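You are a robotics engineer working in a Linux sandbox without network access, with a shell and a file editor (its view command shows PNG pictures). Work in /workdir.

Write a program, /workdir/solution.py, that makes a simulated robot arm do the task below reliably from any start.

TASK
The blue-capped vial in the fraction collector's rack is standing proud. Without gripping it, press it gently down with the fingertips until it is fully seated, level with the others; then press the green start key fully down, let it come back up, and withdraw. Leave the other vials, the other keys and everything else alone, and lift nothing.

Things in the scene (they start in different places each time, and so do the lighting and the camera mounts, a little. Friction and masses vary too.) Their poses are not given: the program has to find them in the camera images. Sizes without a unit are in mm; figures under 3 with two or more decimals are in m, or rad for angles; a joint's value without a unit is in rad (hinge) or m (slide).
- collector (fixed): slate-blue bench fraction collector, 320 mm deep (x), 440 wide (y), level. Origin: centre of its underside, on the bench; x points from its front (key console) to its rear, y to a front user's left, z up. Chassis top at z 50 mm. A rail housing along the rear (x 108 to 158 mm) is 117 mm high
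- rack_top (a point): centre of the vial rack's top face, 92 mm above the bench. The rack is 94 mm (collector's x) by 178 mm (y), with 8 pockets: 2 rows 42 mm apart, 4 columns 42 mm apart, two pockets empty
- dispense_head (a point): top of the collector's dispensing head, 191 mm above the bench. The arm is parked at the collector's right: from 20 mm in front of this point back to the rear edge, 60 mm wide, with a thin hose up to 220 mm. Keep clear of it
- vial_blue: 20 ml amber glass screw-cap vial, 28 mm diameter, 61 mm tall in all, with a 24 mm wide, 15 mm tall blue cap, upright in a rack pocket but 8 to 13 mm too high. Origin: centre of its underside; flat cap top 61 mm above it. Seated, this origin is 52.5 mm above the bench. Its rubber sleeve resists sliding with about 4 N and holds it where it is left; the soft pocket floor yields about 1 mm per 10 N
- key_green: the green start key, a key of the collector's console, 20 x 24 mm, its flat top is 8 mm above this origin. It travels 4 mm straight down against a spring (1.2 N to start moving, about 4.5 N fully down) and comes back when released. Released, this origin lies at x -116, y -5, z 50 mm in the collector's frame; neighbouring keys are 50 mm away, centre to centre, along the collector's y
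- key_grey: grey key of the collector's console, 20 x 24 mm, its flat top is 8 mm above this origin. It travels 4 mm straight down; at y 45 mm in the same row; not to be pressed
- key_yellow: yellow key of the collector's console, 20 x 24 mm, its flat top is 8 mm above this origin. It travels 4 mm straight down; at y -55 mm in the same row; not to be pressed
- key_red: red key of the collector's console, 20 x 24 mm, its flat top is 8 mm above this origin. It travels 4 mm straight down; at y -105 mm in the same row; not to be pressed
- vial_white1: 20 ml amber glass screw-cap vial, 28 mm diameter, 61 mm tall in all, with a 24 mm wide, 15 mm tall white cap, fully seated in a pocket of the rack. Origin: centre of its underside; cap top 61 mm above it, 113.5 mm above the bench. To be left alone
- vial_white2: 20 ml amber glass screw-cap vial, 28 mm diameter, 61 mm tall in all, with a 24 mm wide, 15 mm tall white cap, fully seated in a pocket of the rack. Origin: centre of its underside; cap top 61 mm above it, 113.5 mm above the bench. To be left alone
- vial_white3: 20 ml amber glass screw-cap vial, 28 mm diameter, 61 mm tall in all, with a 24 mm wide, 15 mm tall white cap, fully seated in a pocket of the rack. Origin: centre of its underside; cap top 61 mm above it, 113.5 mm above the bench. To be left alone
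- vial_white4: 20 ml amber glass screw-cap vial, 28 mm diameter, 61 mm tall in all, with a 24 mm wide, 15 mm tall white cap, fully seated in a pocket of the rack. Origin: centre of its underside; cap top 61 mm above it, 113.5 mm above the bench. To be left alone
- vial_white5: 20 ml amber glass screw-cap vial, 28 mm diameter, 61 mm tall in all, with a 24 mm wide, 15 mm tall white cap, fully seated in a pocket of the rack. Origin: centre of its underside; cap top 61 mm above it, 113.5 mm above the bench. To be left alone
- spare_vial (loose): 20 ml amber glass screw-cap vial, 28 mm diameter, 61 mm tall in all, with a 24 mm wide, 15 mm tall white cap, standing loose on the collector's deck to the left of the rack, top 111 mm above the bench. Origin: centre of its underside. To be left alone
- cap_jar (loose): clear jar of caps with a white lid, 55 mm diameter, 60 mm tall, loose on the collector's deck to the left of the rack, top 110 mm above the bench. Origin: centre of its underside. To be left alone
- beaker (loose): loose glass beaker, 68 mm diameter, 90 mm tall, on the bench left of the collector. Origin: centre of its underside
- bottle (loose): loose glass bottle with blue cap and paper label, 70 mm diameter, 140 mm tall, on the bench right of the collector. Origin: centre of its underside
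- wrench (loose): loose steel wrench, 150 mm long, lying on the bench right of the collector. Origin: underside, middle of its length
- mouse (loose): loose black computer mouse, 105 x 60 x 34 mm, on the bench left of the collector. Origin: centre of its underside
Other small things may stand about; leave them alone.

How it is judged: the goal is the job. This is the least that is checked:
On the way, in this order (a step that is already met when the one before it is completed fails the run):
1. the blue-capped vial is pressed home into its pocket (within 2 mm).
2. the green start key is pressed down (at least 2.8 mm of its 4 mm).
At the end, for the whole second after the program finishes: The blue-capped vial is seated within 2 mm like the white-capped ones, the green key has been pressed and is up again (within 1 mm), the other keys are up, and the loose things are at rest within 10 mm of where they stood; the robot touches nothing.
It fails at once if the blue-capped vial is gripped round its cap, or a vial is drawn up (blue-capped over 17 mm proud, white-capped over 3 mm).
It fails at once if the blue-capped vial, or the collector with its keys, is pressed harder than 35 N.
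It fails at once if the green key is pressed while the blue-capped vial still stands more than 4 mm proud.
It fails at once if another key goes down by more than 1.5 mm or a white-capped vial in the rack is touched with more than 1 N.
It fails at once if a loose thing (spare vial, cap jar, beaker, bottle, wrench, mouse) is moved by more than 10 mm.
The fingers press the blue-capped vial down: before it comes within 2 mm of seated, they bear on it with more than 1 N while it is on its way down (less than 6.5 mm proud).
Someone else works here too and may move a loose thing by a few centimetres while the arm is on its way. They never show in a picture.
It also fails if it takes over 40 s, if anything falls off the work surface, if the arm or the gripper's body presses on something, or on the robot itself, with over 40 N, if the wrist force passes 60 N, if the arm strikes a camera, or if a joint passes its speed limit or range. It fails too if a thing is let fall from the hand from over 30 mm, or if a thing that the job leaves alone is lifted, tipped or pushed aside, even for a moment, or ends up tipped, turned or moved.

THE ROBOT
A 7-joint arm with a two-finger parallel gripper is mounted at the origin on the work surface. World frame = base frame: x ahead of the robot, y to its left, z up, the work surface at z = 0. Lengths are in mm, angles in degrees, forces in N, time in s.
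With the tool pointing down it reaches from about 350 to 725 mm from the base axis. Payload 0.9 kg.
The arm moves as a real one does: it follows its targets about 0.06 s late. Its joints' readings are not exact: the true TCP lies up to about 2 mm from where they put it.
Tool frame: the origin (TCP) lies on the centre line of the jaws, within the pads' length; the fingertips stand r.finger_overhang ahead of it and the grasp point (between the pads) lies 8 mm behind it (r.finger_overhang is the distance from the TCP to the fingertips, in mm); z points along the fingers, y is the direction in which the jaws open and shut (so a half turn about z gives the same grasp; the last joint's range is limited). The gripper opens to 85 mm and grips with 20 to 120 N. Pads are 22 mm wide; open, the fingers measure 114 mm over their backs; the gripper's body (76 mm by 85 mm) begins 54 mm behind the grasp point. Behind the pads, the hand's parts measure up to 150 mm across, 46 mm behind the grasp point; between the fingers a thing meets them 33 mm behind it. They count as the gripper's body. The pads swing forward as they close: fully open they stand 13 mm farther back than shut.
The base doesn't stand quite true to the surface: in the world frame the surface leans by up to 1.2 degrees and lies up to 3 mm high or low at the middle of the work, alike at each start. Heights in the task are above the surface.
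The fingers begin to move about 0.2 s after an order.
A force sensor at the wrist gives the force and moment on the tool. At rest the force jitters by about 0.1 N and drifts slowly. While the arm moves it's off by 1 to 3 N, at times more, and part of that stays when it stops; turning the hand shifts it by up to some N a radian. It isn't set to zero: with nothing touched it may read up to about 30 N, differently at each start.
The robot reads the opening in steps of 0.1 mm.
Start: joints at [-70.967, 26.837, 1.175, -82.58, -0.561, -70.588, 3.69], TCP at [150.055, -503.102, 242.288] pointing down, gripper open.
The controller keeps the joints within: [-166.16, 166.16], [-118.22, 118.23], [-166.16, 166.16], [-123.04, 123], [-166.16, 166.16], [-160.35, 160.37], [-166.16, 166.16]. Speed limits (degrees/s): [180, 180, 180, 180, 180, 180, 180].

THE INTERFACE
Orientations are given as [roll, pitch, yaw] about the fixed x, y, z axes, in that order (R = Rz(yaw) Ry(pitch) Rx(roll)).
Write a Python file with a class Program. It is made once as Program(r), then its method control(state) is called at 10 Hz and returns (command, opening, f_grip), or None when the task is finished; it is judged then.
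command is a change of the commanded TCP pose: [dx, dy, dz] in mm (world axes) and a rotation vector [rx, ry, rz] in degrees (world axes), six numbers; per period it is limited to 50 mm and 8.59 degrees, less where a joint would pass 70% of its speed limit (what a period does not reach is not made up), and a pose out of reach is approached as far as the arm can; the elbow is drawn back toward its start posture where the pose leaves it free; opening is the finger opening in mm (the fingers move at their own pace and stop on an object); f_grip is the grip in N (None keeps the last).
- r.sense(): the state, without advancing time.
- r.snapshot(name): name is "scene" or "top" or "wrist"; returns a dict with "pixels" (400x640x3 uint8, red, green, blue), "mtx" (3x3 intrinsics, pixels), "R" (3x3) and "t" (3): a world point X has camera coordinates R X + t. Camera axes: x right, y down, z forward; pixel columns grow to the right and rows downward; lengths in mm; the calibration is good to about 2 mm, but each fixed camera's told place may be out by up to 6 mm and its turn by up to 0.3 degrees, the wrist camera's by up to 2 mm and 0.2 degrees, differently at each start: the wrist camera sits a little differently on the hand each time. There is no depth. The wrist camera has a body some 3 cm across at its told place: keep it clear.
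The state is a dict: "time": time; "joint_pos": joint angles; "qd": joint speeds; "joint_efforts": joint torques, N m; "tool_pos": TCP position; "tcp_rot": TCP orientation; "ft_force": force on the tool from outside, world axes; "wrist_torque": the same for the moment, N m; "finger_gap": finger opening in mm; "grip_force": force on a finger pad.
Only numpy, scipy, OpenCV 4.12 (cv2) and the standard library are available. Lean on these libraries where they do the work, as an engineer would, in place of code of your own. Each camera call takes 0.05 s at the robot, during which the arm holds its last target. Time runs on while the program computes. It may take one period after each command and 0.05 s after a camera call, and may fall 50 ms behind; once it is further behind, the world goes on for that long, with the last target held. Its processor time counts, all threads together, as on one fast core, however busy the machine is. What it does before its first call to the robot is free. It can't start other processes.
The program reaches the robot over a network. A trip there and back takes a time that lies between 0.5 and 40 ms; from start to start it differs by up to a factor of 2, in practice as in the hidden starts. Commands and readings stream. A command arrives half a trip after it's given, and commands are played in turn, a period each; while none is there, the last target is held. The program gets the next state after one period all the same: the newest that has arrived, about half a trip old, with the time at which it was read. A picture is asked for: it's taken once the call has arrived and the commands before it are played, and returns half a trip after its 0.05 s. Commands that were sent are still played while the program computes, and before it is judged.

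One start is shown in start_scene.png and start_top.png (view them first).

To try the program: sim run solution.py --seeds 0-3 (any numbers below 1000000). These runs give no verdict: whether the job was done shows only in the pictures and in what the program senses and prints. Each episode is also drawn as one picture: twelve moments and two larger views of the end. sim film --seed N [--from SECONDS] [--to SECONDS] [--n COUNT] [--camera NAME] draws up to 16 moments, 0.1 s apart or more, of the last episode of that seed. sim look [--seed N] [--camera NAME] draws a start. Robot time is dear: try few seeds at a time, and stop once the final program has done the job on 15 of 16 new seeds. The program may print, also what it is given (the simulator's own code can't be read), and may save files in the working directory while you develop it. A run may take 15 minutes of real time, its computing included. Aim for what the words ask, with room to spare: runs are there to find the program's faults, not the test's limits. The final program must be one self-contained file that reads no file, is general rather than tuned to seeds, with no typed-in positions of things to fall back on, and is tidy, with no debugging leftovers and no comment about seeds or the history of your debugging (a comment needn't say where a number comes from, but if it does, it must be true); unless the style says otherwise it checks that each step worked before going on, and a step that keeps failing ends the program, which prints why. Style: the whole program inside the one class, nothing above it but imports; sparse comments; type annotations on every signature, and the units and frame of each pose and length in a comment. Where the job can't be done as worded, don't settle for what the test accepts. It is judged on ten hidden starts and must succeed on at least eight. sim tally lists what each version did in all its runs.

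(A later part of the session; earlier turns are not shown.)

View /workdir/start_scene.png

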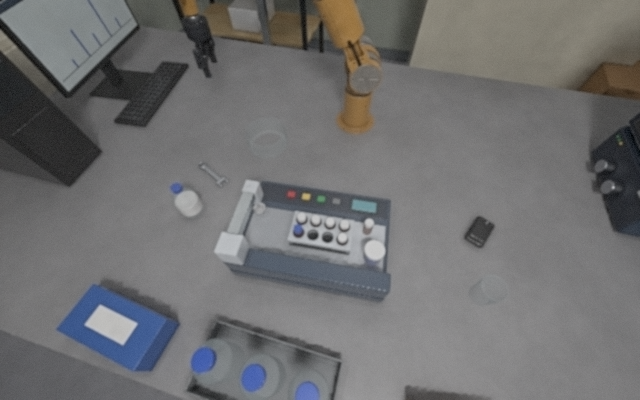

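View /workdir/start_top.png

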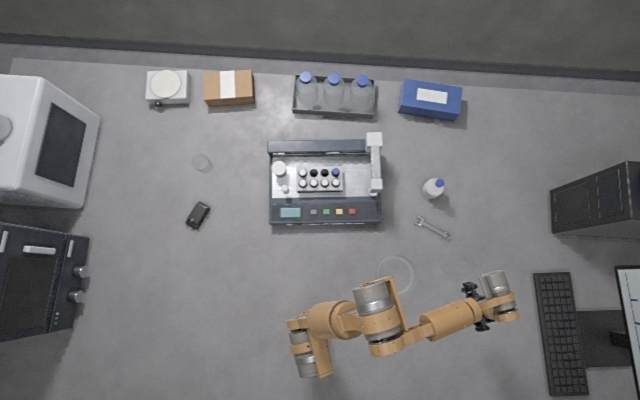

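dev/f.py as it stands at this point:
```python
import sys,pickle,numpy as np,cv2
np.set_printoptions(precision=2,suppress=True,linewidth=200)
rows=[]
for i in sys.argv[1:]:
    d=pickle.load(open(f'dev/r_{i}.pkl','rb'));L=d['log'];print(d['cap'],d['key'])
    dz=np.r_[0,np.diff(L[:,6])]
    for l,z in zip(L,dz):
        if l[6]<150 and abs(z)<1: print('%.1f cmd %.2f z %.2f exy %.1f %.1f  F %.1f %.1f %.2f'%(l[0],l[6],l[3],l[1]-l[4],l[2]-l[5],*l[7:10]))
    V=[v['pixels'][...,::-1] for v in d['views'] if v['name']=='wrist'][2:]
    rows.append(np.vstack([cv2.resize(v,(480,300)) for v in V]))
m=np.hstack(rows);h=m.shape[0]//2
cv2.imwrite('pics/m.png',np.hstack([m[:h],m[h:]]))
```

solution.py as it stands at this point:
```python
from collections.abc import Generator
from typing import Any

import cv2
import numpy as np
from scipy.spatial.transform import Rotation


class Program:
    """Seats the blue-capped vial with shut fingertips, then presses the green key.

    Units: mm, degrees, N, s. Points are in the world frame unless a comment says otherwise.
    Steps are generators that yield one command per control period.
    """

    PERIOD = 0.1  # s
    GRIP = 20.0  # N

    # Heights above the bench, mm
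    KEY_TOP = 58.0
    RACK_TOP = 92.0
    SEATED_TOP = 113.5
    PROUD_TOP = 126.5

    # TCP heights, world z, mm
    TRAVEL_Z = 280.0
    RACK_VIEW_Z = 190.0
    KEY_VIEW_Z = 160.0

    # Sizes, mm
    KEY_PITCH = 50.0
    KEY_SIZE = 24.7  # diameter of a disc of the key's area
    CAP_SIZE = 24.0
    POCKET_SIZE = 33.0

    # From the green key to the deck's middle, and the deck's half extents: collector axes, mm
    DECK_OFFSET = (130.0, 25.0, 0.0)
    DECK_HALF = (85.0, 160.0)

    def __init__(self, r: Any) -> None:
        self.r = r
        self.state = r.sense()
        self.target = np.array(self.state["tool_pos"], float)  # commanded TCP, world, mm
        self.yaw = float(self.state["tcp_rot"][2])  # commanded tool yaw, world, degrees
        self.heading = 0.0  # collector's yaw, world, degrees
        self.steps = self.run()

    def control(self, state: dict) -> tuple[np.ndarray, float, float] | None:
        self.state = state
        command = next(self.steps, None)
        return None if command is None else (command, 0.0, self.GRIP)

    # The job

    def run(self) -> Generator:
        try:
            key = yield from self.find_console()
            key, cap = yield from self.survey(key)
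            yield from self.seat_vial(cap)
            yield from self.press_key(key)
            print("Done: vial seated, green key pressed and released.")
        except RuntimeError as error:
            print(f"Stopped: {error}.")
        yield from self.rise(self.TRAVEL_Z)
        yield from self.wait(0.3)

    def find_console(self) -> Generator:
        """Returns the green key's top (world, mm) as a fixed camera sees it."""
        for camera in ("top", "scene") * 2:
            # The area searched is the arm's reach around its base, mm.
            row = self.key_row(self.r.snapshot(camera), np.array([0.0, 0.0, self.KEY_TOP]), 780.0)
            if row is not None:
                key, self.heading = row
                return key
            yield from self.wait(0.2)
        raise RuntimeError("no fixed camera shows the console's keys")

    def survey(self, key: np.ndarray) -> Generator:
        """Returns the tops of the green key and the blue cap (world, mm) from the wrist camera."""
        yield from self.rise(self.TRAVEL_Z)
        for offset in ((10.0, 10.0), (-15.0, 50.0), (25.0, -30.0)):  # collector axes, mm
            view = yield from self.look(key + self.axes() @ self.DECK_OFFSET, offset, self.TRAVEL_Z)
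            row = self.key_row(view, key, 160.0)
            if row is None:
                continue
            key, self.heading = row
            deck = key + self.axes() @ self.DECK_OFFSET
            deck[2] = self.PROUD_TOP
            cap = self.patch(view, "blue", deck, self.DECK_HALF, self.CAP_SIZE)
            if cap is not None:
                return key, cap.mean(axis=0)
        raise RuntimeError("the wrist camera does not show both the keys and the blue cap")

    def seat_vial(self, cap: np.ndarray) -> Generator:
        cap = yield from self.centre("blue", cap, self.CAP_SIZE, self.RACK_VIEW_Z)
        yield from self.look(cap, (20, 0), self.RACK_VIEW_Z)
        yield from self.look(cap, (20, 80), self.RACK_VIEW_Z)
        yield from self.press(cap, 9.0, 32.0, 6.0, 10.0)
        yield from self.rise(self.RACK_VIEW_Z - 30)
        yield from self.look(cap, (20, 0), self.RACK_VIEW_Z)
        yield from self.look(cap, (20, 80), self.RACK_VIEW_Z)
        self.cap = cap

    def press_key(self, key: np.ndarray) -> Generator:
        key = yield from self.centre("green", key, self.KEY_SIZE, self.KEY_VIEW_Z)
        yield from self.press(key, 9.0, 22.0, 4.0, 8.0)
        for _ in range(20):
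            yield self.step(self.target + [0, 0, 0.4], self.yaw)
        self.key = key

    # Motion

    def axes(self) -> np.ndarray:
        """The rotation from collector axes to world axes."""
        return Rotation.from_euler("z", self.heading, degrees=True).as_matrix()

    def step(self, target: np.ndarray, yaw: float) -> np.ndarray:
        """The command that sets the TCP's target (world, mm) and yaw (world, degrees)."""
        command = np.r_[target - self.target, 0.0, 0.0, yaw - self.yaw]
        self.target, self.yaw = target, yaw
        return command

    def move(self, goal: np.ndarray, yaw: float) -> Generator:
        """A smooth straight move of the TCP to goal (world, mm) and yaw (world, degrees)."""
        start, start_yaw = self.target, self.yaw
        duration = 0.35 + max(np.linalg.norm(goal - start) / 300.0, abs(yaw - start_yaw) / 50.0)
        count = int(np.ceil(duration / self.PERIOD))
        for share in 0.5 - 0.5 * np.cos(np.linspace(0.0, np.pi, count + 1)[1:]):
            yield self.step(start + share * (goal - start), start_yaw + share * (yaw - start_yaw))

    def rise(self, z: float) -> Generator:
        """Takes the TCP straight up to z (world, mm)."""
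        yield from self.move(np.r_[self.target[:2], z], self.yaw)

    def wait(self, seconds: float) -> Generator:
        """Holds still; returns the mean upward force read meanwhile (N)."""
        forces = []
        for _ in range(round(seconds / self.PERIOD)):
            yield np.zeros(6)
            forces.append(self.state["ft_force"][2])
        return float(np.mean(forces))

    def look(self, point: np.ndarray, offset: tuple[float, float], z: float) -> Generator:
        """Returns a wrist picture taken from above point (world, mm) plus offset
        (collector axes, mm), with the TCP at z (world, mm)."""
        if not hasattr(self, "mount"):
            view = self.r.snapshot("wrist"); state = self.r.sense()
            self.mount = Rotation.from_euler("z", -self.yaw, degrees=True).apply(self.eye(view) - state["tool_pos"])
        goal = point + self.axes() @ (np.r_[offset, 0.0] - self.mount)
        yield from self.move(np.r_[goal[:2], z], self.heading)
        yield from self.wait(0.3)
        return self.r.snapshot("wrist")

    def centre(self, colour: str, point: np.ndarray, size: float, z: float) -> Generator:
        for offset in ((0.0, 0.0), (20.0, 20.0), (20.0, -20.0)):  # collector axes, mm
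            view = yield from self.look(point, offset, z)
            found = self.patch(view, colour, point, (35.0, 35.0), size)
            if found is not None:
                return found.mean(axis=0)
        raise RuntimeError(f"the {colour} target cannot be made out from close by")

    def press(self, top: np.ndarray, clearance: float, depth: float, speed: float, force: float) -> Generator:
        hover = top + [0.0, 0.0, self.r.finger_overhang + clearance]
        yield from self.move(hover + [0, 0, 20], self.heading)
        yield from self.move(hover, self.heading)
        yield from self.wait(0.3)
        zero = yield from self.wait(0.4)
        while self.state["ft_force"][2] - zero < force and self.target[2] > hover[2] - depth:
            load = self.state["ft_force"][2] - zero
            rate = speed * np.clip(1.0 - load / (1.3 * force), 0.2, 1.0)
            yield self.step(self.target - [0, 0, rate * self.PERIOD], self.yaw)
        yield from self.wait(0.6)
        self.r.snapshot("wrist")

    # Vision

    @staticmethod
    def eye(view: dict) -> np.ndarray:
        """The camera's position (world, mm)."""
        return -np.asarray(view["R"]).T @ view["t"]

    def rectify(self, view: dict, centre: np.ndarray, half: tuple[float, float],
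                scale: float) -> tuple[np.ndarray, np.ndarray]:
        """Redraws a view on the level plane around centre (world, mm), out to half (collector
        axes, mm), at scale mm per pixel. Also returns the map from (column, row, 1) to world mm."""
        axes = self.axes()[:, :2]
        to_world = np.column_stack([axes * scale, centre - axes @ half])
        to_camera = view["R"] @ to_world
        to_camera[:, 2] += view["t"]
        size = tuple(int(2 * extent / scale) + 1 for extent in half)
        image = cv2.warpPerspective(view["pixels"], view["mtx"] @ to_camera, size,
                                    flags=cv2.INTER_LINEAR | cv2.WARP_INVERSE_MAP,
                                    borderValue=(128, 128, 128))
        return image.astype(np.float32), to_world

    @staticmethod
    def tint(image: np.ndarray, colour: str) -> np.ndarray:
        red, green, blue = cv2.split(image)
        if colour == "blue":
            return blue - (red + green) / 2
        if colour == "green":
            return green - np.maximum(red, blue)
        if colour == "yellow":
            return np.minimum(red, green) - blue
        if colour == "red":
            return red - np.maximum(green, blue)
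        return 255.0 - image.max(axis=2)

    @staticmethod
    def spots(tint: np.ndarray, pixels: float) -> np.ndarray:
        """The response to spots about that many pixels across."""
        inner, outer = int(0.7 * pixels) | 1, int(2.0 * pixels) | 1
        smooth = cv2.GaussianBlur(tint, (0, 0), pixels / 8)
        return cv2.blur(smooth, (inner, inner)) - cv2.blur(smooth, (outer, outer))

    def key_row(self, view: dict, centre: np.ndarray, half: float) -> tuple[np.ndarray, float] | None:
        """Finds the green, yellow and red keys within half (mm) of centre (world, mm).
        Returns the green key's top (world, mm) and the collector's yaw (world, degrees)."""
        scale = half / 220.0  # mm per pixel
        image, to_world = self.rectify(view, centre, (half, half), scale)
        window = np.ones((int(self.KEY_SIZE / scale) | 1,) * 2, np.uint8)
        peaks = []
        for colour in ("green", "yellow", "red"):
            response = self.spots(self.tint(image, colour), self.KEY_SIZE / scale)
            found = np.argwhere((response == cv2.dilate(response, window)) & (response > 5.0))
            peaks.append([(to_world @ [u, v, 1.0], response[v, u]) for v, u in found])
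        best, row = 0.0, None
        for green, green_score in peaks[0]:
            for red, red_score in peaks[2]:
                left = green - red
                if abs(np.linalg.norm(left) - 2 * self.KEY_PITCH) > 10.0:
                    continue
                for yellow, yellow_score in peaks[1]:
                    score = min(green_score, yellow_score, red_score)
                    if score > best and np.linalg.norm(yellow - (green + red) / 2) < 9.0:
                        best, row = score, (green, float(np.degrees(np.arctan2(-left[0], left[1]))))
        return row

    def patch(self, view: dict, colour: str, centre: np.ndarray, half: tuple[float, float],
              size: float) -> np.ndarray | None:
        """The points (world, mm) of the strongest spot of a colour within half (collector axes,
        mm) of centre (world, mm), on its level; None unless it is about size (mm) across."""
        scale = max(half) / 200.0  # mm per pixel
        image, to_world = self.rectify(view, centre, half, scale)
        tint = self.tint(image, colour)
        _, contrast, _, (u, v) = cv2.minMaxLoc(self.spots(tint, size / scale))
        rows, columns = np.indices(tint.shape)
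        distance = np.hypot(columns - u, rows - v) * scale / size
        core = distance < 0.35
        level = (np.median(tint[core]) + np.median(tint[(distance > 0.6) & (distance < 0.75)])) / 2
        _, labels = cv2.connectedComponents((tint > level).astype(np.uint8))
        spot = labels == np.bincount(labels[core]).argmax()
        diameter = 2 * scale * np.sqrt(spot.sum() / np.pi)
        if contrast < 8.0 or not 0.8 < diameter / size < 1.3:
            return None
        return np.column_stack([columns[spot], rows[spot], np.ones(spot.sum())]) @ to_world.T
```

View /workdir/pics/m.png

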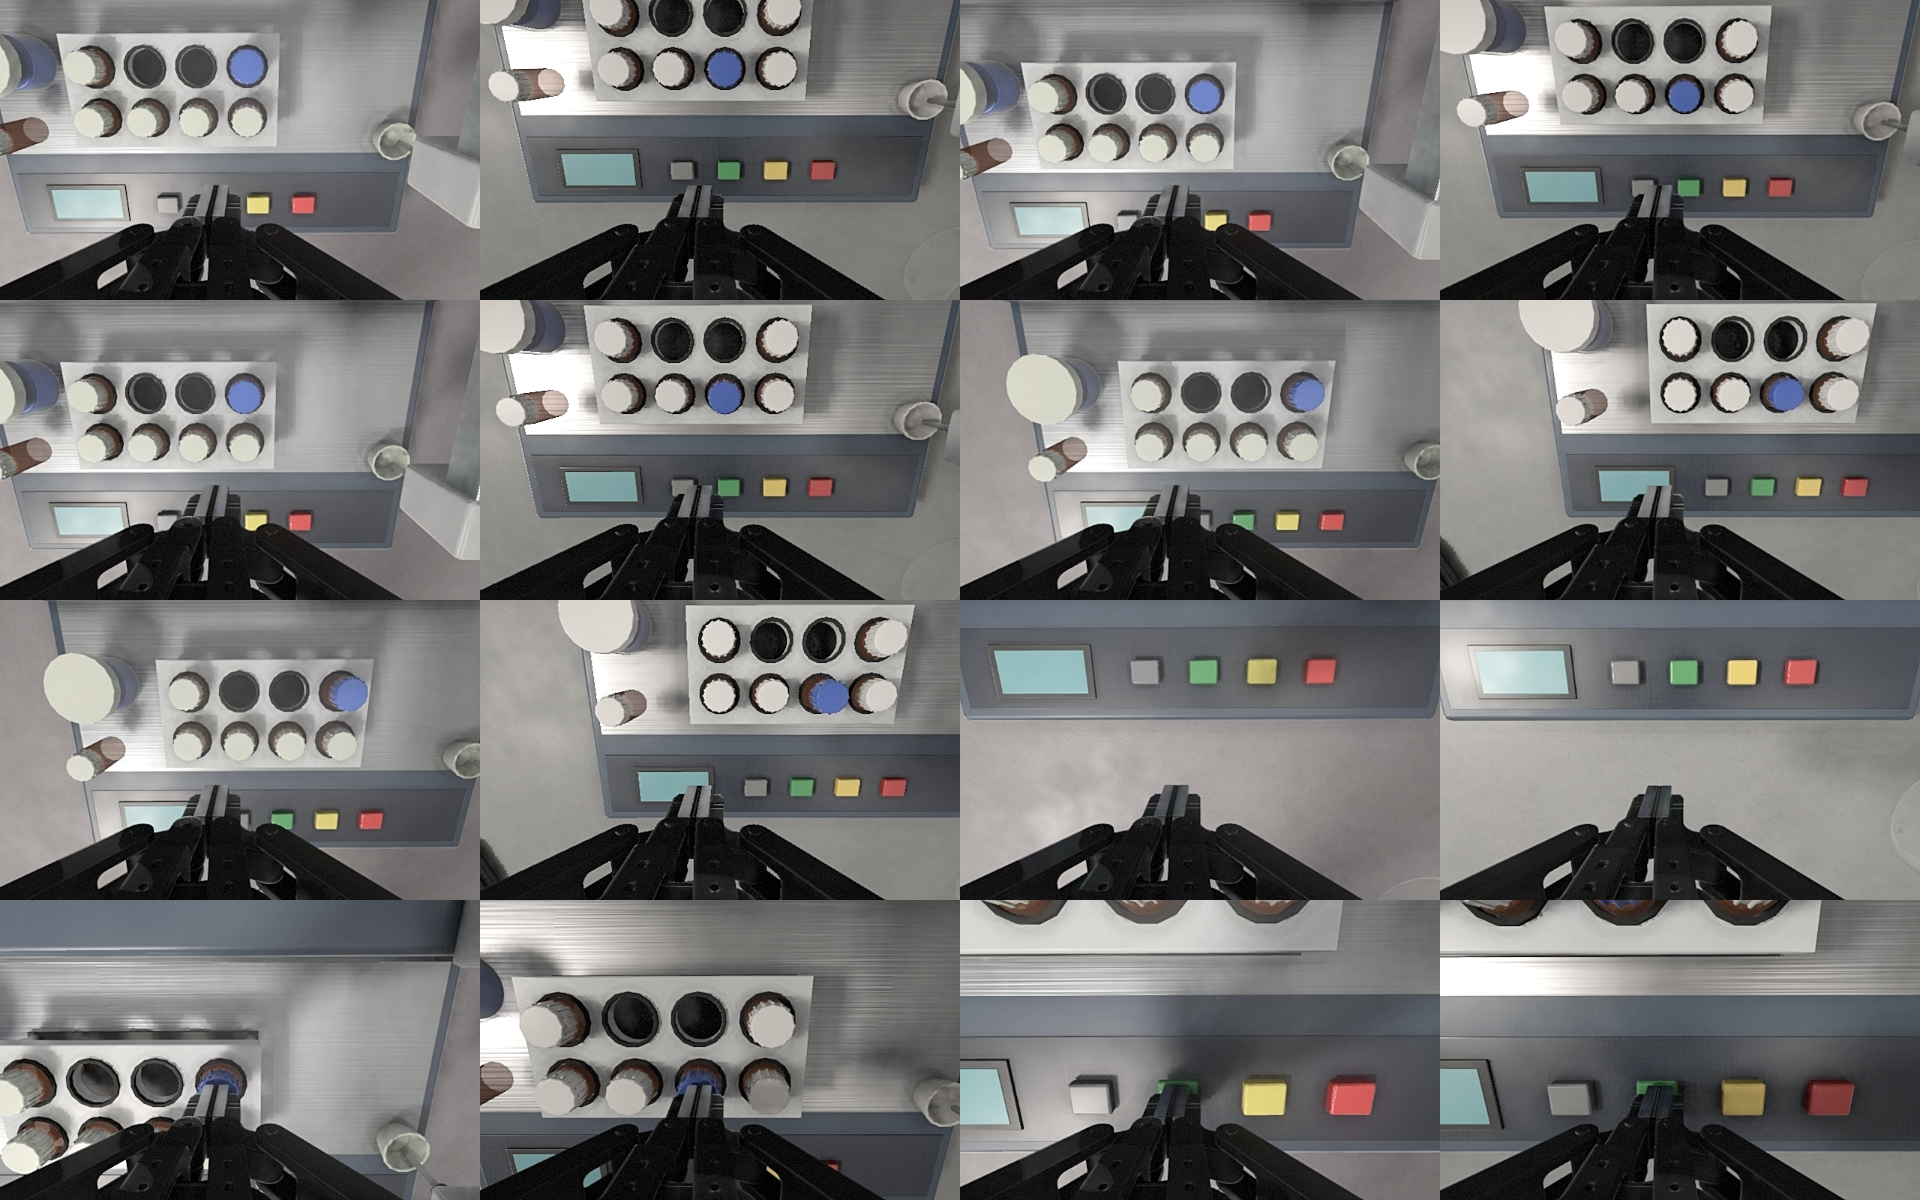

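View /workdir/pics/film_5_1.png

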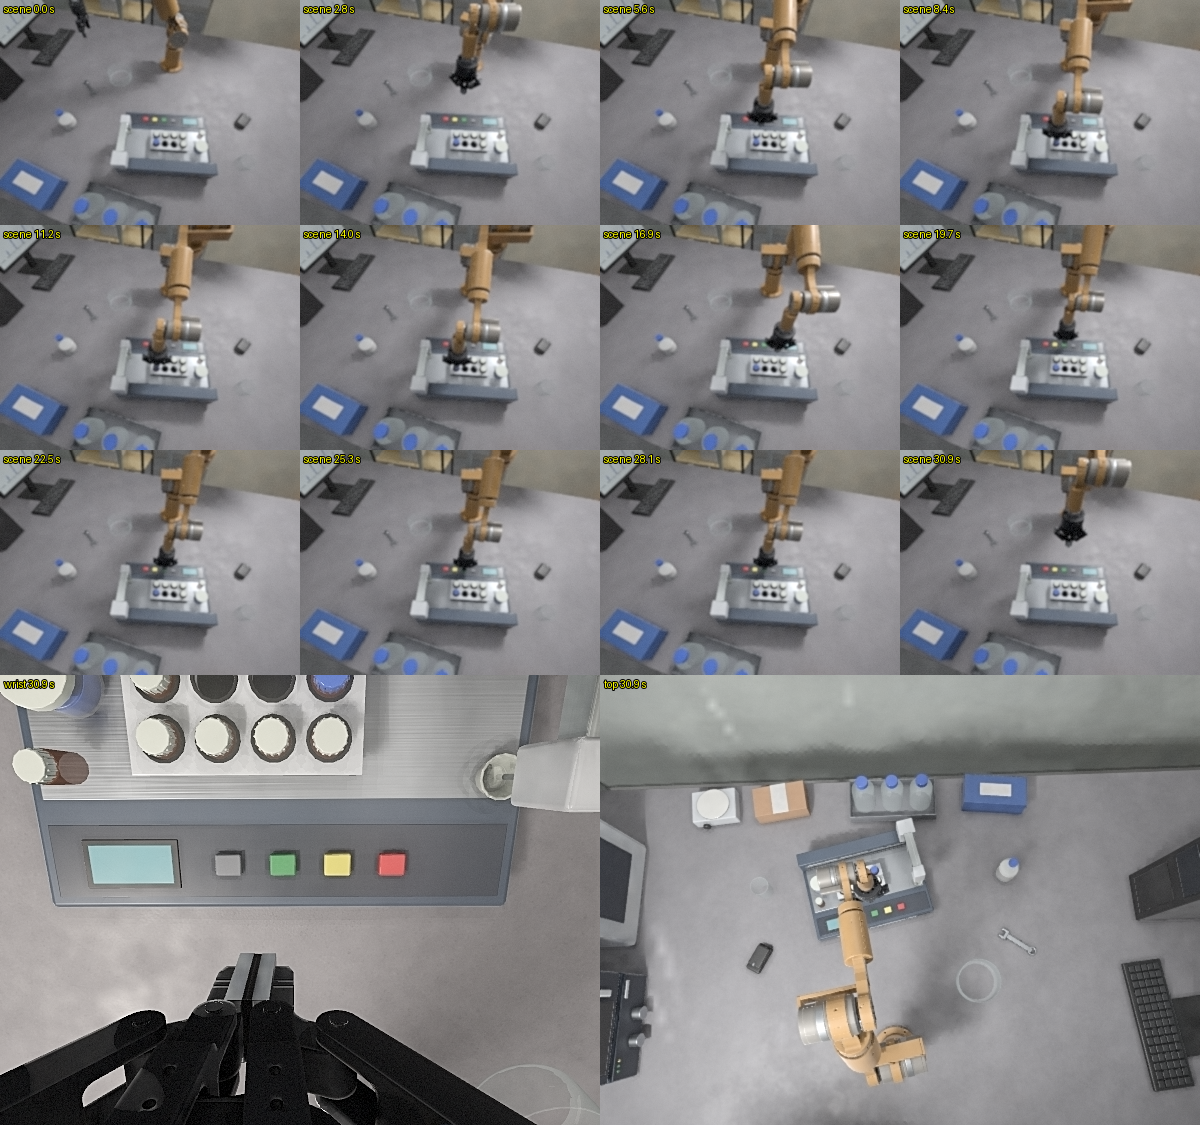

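```bash
cd /workdir; cat > dev/s.py <<'E'
import sys,pickle,time,numpy as np;sys.path.insert(0,'.')
from solution import Program
np.set_printoptions(precision=2,suppress=True)
def tri(p,views,pts):
    ey=p.axes()[:,1];s=[((q-p.eye(v))@ey)/(q[2]-p.eye(v)[2]) for v,q in zip(views,pts)]
    return pts[0][2]+((pts[1]-pts[0])@ey)/(s[0]-s[1])
for i in (4866,282):
    d=pickle.load(open(f'dev/r_{i}.pkl','rb'));p=Program.__new__(Program);p.heading=d['heading']
    V=[v for v in d['views'] if v['name']=='wrist'][2:];ey=p.axes()[:,1]
    for views in (V[1:3],V[4:6]):
        cap=np.r_[d['cap'][:2],113.5]
        C=[p.patch(v,'blue',cap,(35,35),24) for v in views]
        edge=[c[c@ey<np.percentile(c@ey,6)].mean(0) for c in C]
        pk=p.patch(views[0],'black',np.r_[cap[:2],92],(65,110),33).mean(0)
        P=[p.patch(v,'black',pk,(28,28),33) for v in views]
        zc,ze,zp=tri(p,views,[c.mean(0) for c in C]),tri(p,views,edge),tri(p,views,[c.mean(0) for c in P])
        print(i,'centroid %.1f edge %.1f pocket %.1f proud %.2f'%(zc,ze,zp,ze-zp-21.5),[2*.14*np.sqrt(len(c)/np.pi) for c in P],[2*.175*np.sqrt(len(c)/np.pi) for c in C])
E
python3 dev/s.py; python3 -c "
import pickle,cv2,numpy as np
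o=[]
for i in (4866,282):
    d=pickle.load(open(f'dev/r_{i}.pkl','rb'));V=[v for v in d['views'] if v['name']=='wrist'][2:]
    o.append(cv2.resize(V[5]['pixels'][:240,200:640,::-1],None,fx=3,fy=3,interpolation=cv2.INTER_CUBIC))
cv2.imwrite('pics/m.png',np.vstack(o))"
```

View /workdir/pics/m.png

```text
4866 centroid 115.6 edge 118.1 pocket 90.1 proud 6.52 [np.float64(34.26304714124618), np.float64(34.06069663307998)] [np.float64(24.442793402621454), np.float64(25.76235994935153)]
4866 centroid 106.9 edge 109.8 pocket 90.2 proud -1.81 [np.float64(34.29835393172256), np.float64(34.032476871508955)] [np.float64(23.496006951230846), np.float64(24.91521503089284)]
282 centroid 117.0 edge 120.8 pocket 87.1 proud 12.16 [np.float64(33.647895931910504), np.float64(32.10819921948387)] [np.float64(24.67223368624853), np.float64(26.684273680789396)]
282 centroid 105.6 edge 109.4 pocket 87.0 proud 0.88 [np.float64(33.58739577501), np.float64(32.02804435385092)] [np.float64(23.49434733569276), np.float64(25.218548626914657)]
```

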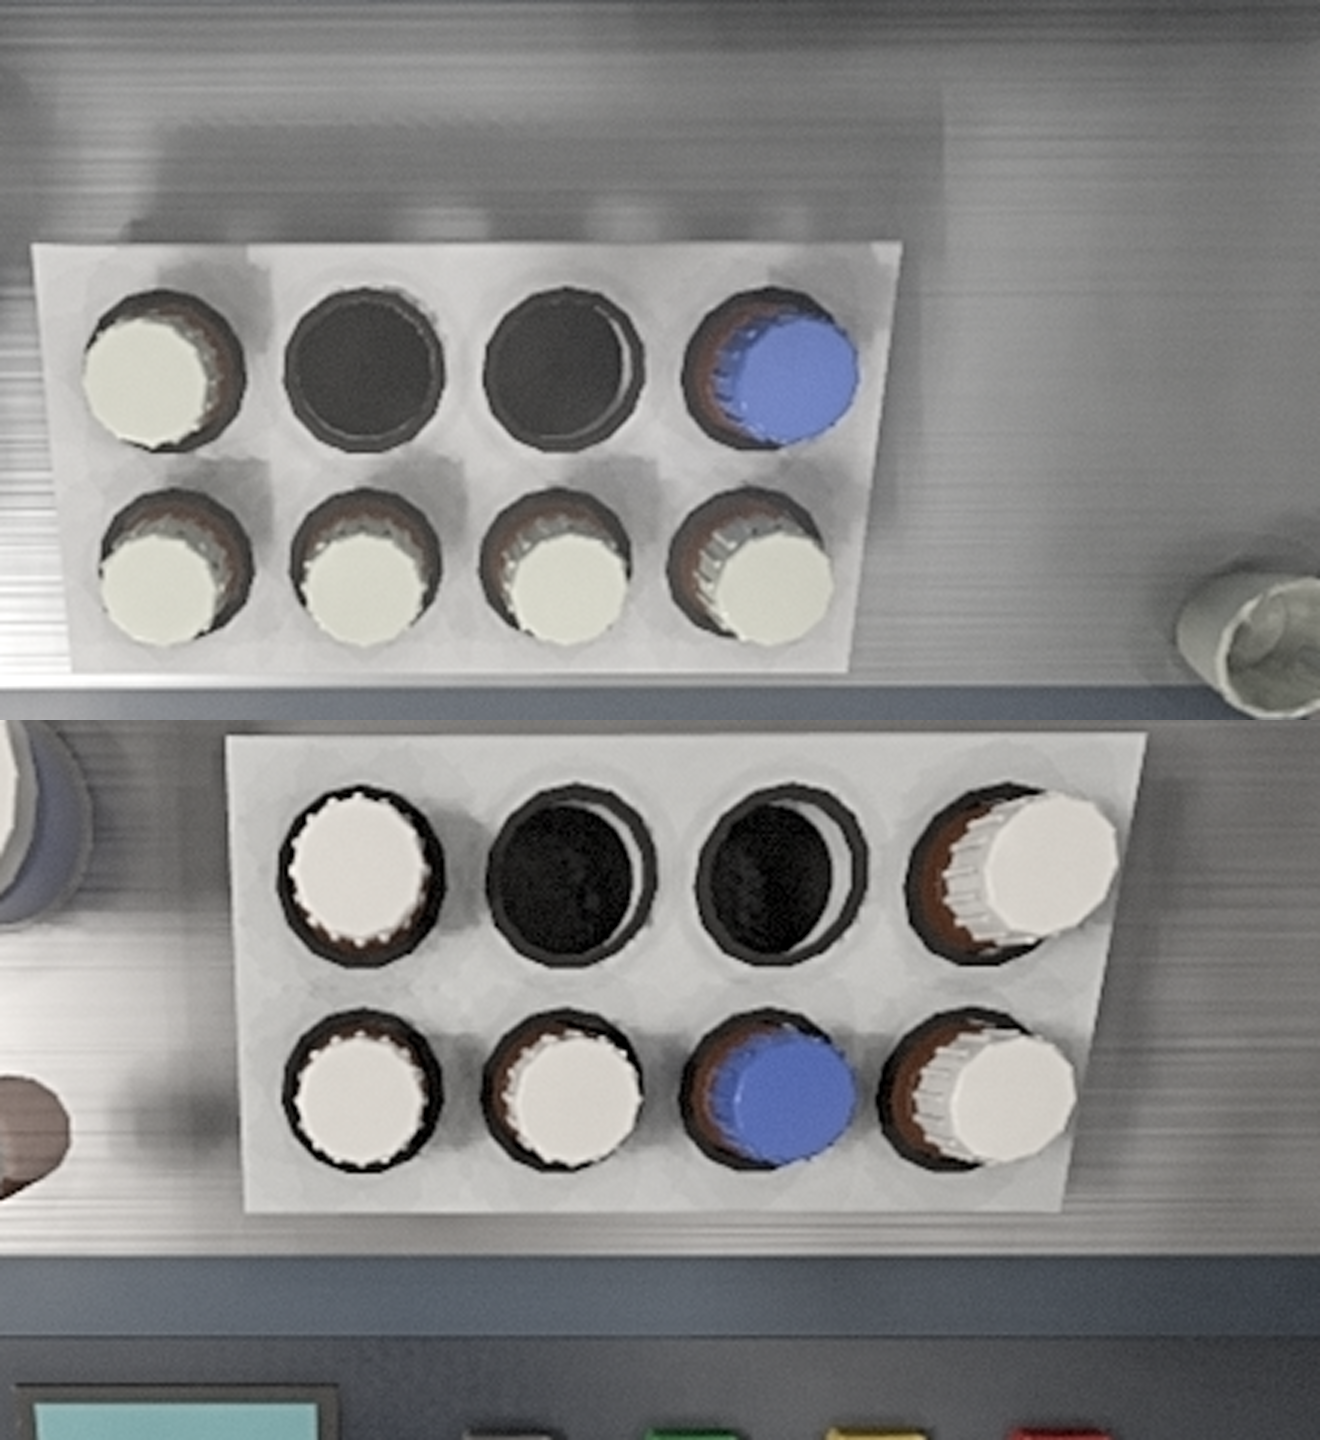

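```bash
cd /workdir; cat > solution.py <<'E'
from collections.abc import Generator
from typing import Any

import cv2
import numpy as np
from scipy.spatial.transform import Rotation


class Program:
    """Seats the blue-capped vial with shut fingertips, then presses the green key.

    Units: mm, degrees, N, s. Steps are generators that yield one command per control period.
    """

    PERIOD = 0.1  # s

    # Forces, N
    GRIP = 20.0
    TOUCH = 0.8
    VIAL_FORCES = (10.0, 15.0)  # one per attempt
    KEY_FORCES = (8.0, 11.0)  # one per attempt

    # Heights above the bench, mm
    KEY_TOP = 58.0
    RACK_TOP = 92.0
    SEATED_TOP = 113.5
    PROUD_TOP = 126.5

    # TCP heights, world z, mm
    TRAVEL_Z = 280.0
    RACK_VIEW_Z = 190.0
    KEY_VIEW_Z = 160.0

    # Sizes, mm
    KEY_PITCH = 50.0
    KEY_TRAVEL = 4.0
    KEY_SIZE = 24.7  # diameter of a disc of the key's area
    CAP_SIZE = 24.0
    POCKET_SIZE = 34.0

    # From the green key to the deck's middle, and the deck's half extents: collector axes, mm
    DECK_OFFSET = (130.0, 25.0, 0.0)
    DECK_HALF = (85.0, 160.0)

    def __init__(self, r: Any) -> None:
        self.r = r
        self.state = r.sense()
        self.target = np.array(self.state["tool_pos"], float)  # commanded TCP, world, mm
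        self.yaw = float(self.state["tcp_rot"][2])  # commanded tool yaw, world, degrees
        self.heading = 0.0  # collector's yaw once found, world, degrees
        # From the TCP to the wrist camera with the tool at zero yaw: world axes, mm
        self.mount = Rotation.from_euler("z", -self.yaw, degrees=True).apply(
            self.eye(r.snapshot("wrist")) - self.target)
        self.steps = self.run()

    def control(self, state: dict) -> tuple[np.ndarray, float, float] | None:
        self.state = state
        command = next(self.steps, None)
        return None if command is None else (command, 0.0, self.GRIP)

    # The job

    def run(self) -> Generator:
        try:
            key = yield from self.find_console()
            key, cap, pocket = yield from self.survey(key)
            if self.state["finger_gap"] > 2.0:  # mm
                raise RuntimeError("the fingers did not shut")
            seated_z = yield from self.seat_vial(cap, pocket)
            yield from self.press_key(np.r_[key[:2], seated_z - self.SEATED_TOP + self.KEY_TOP])
        except RuntimeError as error:
            print(f"Stopped: {error}.")
        yield from self.rise(self.TRAVEL_Z)
        yield from self.wait(0.3)

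    def find_console(self) -> Generator:
        """Returns the green key's top (world, mm) as a fixed camera sees it."""
        base, reach = np.array([0.0, 0.0, self.KEY_TOP]), 780.0  # area searched: world, mm
        for camera in ("top", "scene") * 2:
            row = self.key_row(self.r.snapshot(camera), base, reach)
            if row is not None:
                key, self.heading = row
                return key
            yield from self.wait(0.2)
        raise RuntimeError("no fixed camera shows the console's keys")

    def survey(self, key: np.ndarray) -> Generator:
        """Looks over the collector whose green key is near key (world, mm). Returns the tops of
        that key, the blue cap and an empty pocket (world, mm)."""
        yield from self.rise(self.TRAVEL_Z)
        for offset in ((10.0, 10.0), (-15.0, 50.0), (0.0, -30.0)):  # collector axes, mm
            view = yield from self.look(key + self.axes() @ self.DECK_OFFSET, offset, self.TRAVEL_Z)
            row = self.key_row(view, key, 160.0)
            if row is None:
                continue
            key, self.heading = row
            deck = np.r_[(key + self.axes() @ self.DECK_OFFSET)[:2], self.PROUD_TOP]
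            blue = self.patch(view, "blue", deck, self.DECK_HALF, self.CAP_SIZE)
            if blue is None:
                continue
            cap = blue.mean(axis=0)
            rack = np.r_[cap[:2], self.RACK_TOP]
            pocket = self.patch(view, "black", rack, (65.0, 150.0), self.POCKET_SIZE)
            if pocket is not None:
                return key, cap, pocket.mean(axis=0)
        raise RuntimeError("the wrist camera does not show the keys, the rack and the blue cap")

    def seat_vial(self, cap: np.ndarray, pocket: np.ndarray) -> Generator:
        """Presses cap home and checks it against an empty pocket (both world, mm).
        Returns the height at which the fingertips stopped (world z, mm)."""
        cap = yield from self.pinpoint("blue", cap, self.CAP_SIZE, self.RACK_VIEW_Z)
        clearance = 9.0  # mm, covers the bench's lean and height error
        for force in self.VIAL_FORCES:
            touch_z, stop_z = yield from self.press(cap, clearance, 15.0, 6.0, force)
            yield from self.rise(self.target[2] + 30.0)
            cap, clearance = np.r_[cap[:2], stop_z], 4.0
            proud = yield from self.proudness(cap, pocket)
            if proud < 1.0:  # mm
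                print(f"Vial seated: pressed {touch_z - stop_z:.1f} mm, "
                      f"seen {proud:+.1f} mm from level.")
                return stop_z
        raise RuntimeError(f"the vial still stands {proud:.1f} mm proud")

    def proudness(self, cap: np.ndarray, pocket: np.ndarray) -> Generator:
        """Returns how far (mm) the vial stands above its seat, from the parallax of its cap and
        of an empty pocket (both world, mm) between two wrist pictures."""
        left = self.axes()[:, 1]
        between = (cap + pocket) / 2
        between += left * (left @ (cap - between))
        for back in (15.0, 30.0):  # collector x, mm
            views = []
            for side in (0.0, 80.0):  # collector y, mm
                views.append((yield from self.look(between, (back, side), self.RACK_VIEW_Z)))
            caps = [self.patch(v, "blue", cap, (35.0, 35.0), self.CAP_SIZE) for v in views]
            holes = [self.patch(v, "black", pocket, (30.0, 30.0), self.POCKET_SIZE) for v in views]
            if any(points is None for points in caps + holes):
                continue
            # The cap's right edge is the rim of its top in both pictures.
            rims = [points[np.argsort(points @ left)[:len(caps[0]) // 12]] for points in caps]
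            height = self.triangulate(views, rims) - self.triangulate(views, holes)
            return height - (self.SEATED_TOP - self.RACK_TOP)
        raise RuntimeError("the vial's height cannot be checked in the pictures")

    def press_key(self, key: np.ndarray) -> Generator:
        """Presses the key whose top is at key (world, mm) to its stop and lets it up again."""
        key = yield from self.pinpoint("green", key, self.KEY_SIZE, self.KEY_VIEW_Z)
        for force in self.KEY_FORCES:
            touch_z, stop_z = yield from self.press(key, 7.0, 11.0, 4.0, force)
            parting_z = yield from self.ease_off(9.0)
            if touch_z - stop_z < 0.8 * self.KEY_TRAVEL:
                continue
            if touch_z - parting_z > 1.0:  # mm
                raise RuntimeError("the green key was not felt to come back up")
            print(f"Green key pressed {touch_z - stop_z:.1f} mm, "
                  f"came back {parting_z - stop_z:.1f} mm.")
            return
        raise RuntimeError("the green key does not go fully down")

    # Touch

    def feel(self) -> tuple[float, float]:
        """The fingertips' height (world z, mm) and the upward force reading (N)."""
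        return self.state["tool_pos"][2] - self.r.finger_overhang, self.state["ft_force"][2]

    def contact_height(self, trace: list[tuple[float, float]], zero: float) -> float:
        """Where contact ends (world z, mm) in readings of feel() listed from the lowest up;
        zero is the force read in free air (N)."""
        heights, forces = np.transpose(trace)
        free = int(np.argmax(forces - zero < self.TOUCH))
        return float(heights[max(free - 1, 0):free + 1].mean())

    def press(self, top: np.ndarray, clearance: float, depth: float, speed: float,
              force: float) -> Generator:
        """Lowers the fingertips from clearance (mm) above top (world, mm) to at most depth (mm)
        below it, at up to speed (mm/s), until they meet force (N). Returns the heights at which
        they touched and stopped (world z, mm)."""
        level = top + [0.0, 0.0, self.r.finger_overhang]
        yield from self.move(level + [0.0, 0.0, clearance + 20.0], self.heading)
        yield from self.move(level + [0.0, 0.0, clearance], self.heading)
        yield from self.wait(0.2)
        zero = yield from self.wait(0.4)
        trace = [self.feel()]
        while (load := trace[-1][1] - zero) < force:
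            if self.target[2] < level[2] - depth:
                raise RuntimeError("the fingertips met no stop where one should be")
            drop = speed * self.PERIOD * min(1.0, 1.0 - load / (1.3 * force))
            yield self.step(self.target - [0.0, 0.0, drop], self.yaw)
            trace.append(self.feel())
        yield from self.wait(0.3)
        return self.contact_height(trace[::-1], zero), self.feel()[0]

    def ease_off(self, distance: float) -> Generator:
        """Rises slowly by distance (mm). Returns where the fingertips came free (world z, mm)."""
        trace, lift = [], 0.4  # mm per period
        for _ in range(round(distance / lift)):
            yield self.step(self.target + [0.0, 0.0, lift], self.yaw)
            trace.append(self.feel())
        zero = yield from self.wait(0.3)
        return self.contact_height(trace, zero)

    # Motion

    def axes(self) -> np.ndarray:
        """The rotation from collector axes to world axes."""
        return Rotation.from_euler("z", self.heading, degrees=True).as_matrix()

    def step(self, target: np.ndarray, yaw: float) -> np.ndarray:
        """The command that sets the TCP's target (world, mm) and yaw (world, degrees)."""
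        command = np.r_[target - self.target, 0.0, 0.0, yaw - self.yaw]
        self.target, self.yaw = target, yaw
        return command

    def move(self, goal: np.ndarray, yaw: float) -> Generator:
        """A smooth straight move of the TCP to goal (world, mm) and yaw (world, degrees)."""
        start, start_yaw = self.target, self.yaw
        speed, turn_rate = 300.0, 50.0  # mm/s, degrees/s
        seconds = 0.35 + max(np.linalg.norm(goal - start) / speed, abs(yaw - start_yaw) / turn_rate)
        count = int(np.ceil(seconds / self.PERIOD))
        for share in 0.5 - 0.5 * np.cos(np.linspace(0.0, np.pi, count + 1)[1:]):
            yield self.step(start + share * (goal - start), start_yaw + share * (yaw - start_yaw))

    def rise(self, z: float) -> Generator:
        """Takes the TCP straight up to z (world, mm)."""
        yield from self.move(np.r_[self.target[:2], z], self.yaw)

    def wait(self, seconds: float) -> Generator:
        """Holds still. Returns the mean upward force read meanwhile (N)."""
        forces = []
        for _ in range(round(seconds / self.PERIOD)):
            yield np.zeros(6)
            forces.append(self.feel()[1])
        return float(np.mean(forces))

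    # Vision

    def look(self, point: np.ndarray, offset: tuple[float, float], z: float) -> Generator:
        """Returns a wrist picture taken from above point (world, mm) plus offset (collector
        axes, mm), with the TCP at z (world, mm)."""
        goal = point + self.axes() @ (np.r_[offset, 0.0] - self.mount)
        yield from self.move(np.r_[goal[:2], z], self.heading)
        yield from self.wait(0.3)
        if np.linalg.norm(self.state["tool_pos"] - self.target) > 6.0:  # mm
            raise RuntimeError("the arm did not reach its viewpoint")
        return self.r.snapshot("wrist")

    def pinpoint(self, colour: str, point: np.ndarray, size: float, z: float) -> Generator:
        """Returns the centre of the spot of size (mm) near point (both world, mm), seen from
        straight above, where its height hardly matters, with the TCP at z (world, mm)."""
        for offset in ((0.0, 0.0), (25.0, 25.0), (25.0, -25.0)):  # collector axes, mm
            view = yield from self.look(point, offset, z)
            points = self.patch(view, colour, point, (35.0, 35.0), size)
            if points is not None:
                return points.mean(axis=0)
        raise RuntimeError(f"the {colour} target cannot be made out from close by")

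    @staticmethod
    def eye(view: dict) -> np.ndarray:
        """The camera's position (world, mm)."""
        return -np.asarray(view["R"]).T @ view["t"]

    def triangulate(self, views: list[dict], patches: list[np.ndarray]) -> float:
        """The height (world z, mm) where two views' rays through their patches (world, mm) meet."""
        eyes = [self.eye(view) for view in views]
        rays = [points.mean(axis=0) - eye for points, eye in zip(patches, eyes)]
        along = np.linalg.lstsq(np.column_stack([rays[0], -rays[1]]), eyes[1] - eyes[0], None)[0]
        return float(eyes[0][2] + along[0] * rays[0][2])

    def rectify(self, view: dict, centre: np.ndarray, half: tuple[float, float],
                scale: float) -> tuple[np.ndarray, np.ndarray]:
        """Redraws a view on the level plane around centre (world, mm), out to half (collector
        axes, mm), at scale mm per pixel. Also returns the map from (column, row, 1) to world mm."""
        axes = self.axes()[:, :2]
        to_world = np.column_stack([axes * scale, centre - axes @ half])
        to_camera = view["R"] @ to_world
        to_camera[:, 2] += view["t"]
        size = tuple(int(2 * extent / scale) + 1 for extent in half)
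        image = cv2.warpPerspective(view["pixels"], view["mtx"] @ to_camera, size,
                                    flags=cv2.INTER_LINEAR | cv2.WARP_INVERSE_MAP,
                                    borderValue=(128, 128, 128))
        return image.astype(np.float32), to_world

    @staticmethod
    def tint(image: np.ndarray, colour: str) -> np.ndarray:
        """How strongly each pixel shows a colour."""
        red, green, blue = cv2.split(image)
        if colour == "blue":
            return blue - (red + green) / 2
        if colour == "green":
            return green - np.maximum(red, blue)
        if colour == "yellow":
            return np.minimum(red, green) - blue
        if colour == "red":
            return red - np.maximum(green, blue)
        return 255.0 - np.maximum(red, np.maximum(green, blue))

    @staticmethod
    def spots(tint: np.ndarray, pixels: float) -> np.ndarray:
        """The response to spots about that many pixels across."""
        inner, outer = int(0.7 * pixels) | 1, int(2.0 * pixels) | 1
        smooth = cv2.GaussianBlur(tint, (0, 0), min(pixels / 8, 4.0))
        return cv2.blur(smooth, (inner, inner)) - cv2.blur(smooth, (outer, outer))

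    def key_row(self, view: dict, centre: np.ndarray,
                half: float) -> tuple[np.ndarray, float] | None:
        """Finds the green, yellow and red keys within half (mm) of centre (world, mm).
        Returns the green key's top (world, mm) and the collector's yaw (world, degrees)."""
        scale = half / 220.0  # mm per pixel
        slack = 10.0  # mm
        image, to_world = self.rectify(view, centre, (half, half), scale)
        window = np.ones((int(self.KEY_SIZE / scale) | 1,) * 2, np.uint8)
        peaks = {}
        for colour in ("green", "yellow", "red"):
            response = self.spots(self.tint(image, colour), self.KEY_SIZE / scale)
            found = np.argwhere((response == cv2.dilate(response, window)) & (response > 5.0))
            peaks[colour] = [(to_world @ [u, v, 1.0], response[v, u]) for v, u in found]
        best, row = 0.0, None
        for green, green_score in peaks["green"]:
            for red, red_score in peaks["red"]:
                left = green - red
                if abs(np.linalg.norm(left) - 2 * self.KEY_PITCH) > slack:
                    continue
                for yellow, yellow_score in peaks["yellow"]:
                    score = min(green_score, yellow_score, red_score)
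                    if score > best and np.linalg.norm(yellow - (green + red) / 2) < slack:
                        best, row = score, (green, float(np.degrees(np.arctan2(-left[0], left[1]))))
        return row

    def patch(self, view: dict, colour: str, centre: np.ndarray, half: tuple[float, float],
              size: float) -> np.ndarray | None:
        """The points (world, mm) of the strongest spot of a colour within half (collector axes,
        mm) of centre (world, mm), on its level; None unless it is about size (mm) across."""
        scale = max(half) / 160.0  # mm per pixel
        pixels = size / scale
        image, to_world = self.rectify(view, centre, half, scale)
        tint = self.tint(image, colour)
        margin = int(pixels / 2)
        inside = np.zeros(tint.shape, np.uint8)
        inside[margin:-margin, margin:-margin] = 1
        _, contrast, _, (u, v) = cv2.minMaxLoc(self.spots(tint, pixels), inside)
        if contrast < 8.0:
            return None
        rows, columns = np.indices(tint.shape)
        distance = np.hypot(columns - u, rows - v) / pixels
        core, around = distance < 0.35, (distance > 0.6) & (distance < 0.75)
        threshold = (np.median(tint[core]) + np.median(tint[around])) / 2
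        _, labels = cv2.connectedComponents((tint > threshold).astype(np.uint8))
        spot = (labels == np.bincount(labels[core]).argmax()).astype(np.uint8)
        hull = cv2.convexHull(cv2.findNonZero(spot))
        width = 2 * np.sqrt(cv2.contourArea(hull) / np.pi)
        length = 2 * cv2.minEnclosingCircle(hull)[1]
        if width < 0.8 * pixels or length > 1.5 * pixels:
            return None
        rows, columns = np.nonzero(cv2.fillConvexPoly(spot, hull, 1))
        return np.column_stack([columns, rows, np.ones(len(rows))]) @ to_world.T
E
cat > dev/s.py <<'E'
import sys,pickle,time,numpy as np;sys.path.insert(0,'.')
from solution import Program
for i in (4866,282):
    d=pickle.load(open(f'dev/r_{i}.pkl','rb'));p=Program.__new__(Program);p.heading=d['heading']
    V=[v for v in d['views'] if v['name']=='wrist'];ey=p.axes()[:,1]
    cap=np.r_[d['cap'][:2],111.]
    pk=p.patch(V[1],'black',np.r_[cap[:2],92],(65,150),34).mean(0);V=V[2:]
    for views in (V[1:3],V[4:6]):
        C=[p.patch(v,'blue',cap,(35,35),24) for v in views]
        P=[p.patch(v,'black',pk,(30,30),34) for v in views]
        R=[c[np.argsort(c@ey)[:len(C[0])//12]] for c in C]
        a,b=p.triangulate(views,R),p.triangulate(views,P);print(i,a,b,a-b-21.5)
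E
python3 dev/s.py && cat solution.py dev/tail.py > dev/d.py && sim run dev/d.py --seeds 3-6
```

```text
4866 118.37449262366576 90.33404752619086 6.540445097474901
4866 110.12824983344859 90.28044215445803 -1.6521923210094371
282 121.07466136663209 90.00406200933489 9.570599357297198
282 109.67813342347509 90.22045430083651 -2.042320877361419
seed 3: ran (13.5 s)
  peaks (forces smoothed over 0.04 s; joint_speed as a share of its limit): {'wrist_N': 5.13, 'joint_speed': 0.22}
  printed:
    Stopped: the fingertips met no stop where one should be.
    dev/r_53469.pkl
seed 4: ran (13.81 s)
  peaks (forces smoothed over 0.04 s; joint_speed as a share of its limit): {'wrist_N': 3.92, 'joint_speed': 0.22}
  printed:
    Stopped: the fingertips met no stop where one should be.
    dev/r_57531.pkl
seed 5: ran (13.8 s)
  peaks (forces smoothed over 0.04 s; joint_speed as a share of its limit): {'wrist_N': 3.92, 'joint_speed': 0.22}
  printed:
    Stopped: the fingertips met no stop where one should be.
    dev/r_5663.pkl
seed 6: ran (13.51 s)
  peaks (forces smoothed over 0.04 s; joint_speed as a share of its limit): {'wrist_N': 3.91, 'joint_speed': 0.21}
  printed:
    Stopped: the fingertips met no stop where one should be.
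    dev/r_54829.pkl
seed 3 drawn, picture: /workdir/pics/film_9_3.png
seed 4 drawn, picture: /workdir/pics/film_9_4.png
seed 5 drawn, picture: /workdir/pics/film_9_5.png
seed 6 drawn, picture: /workdir/pics/film_9_6.png
4 run
```

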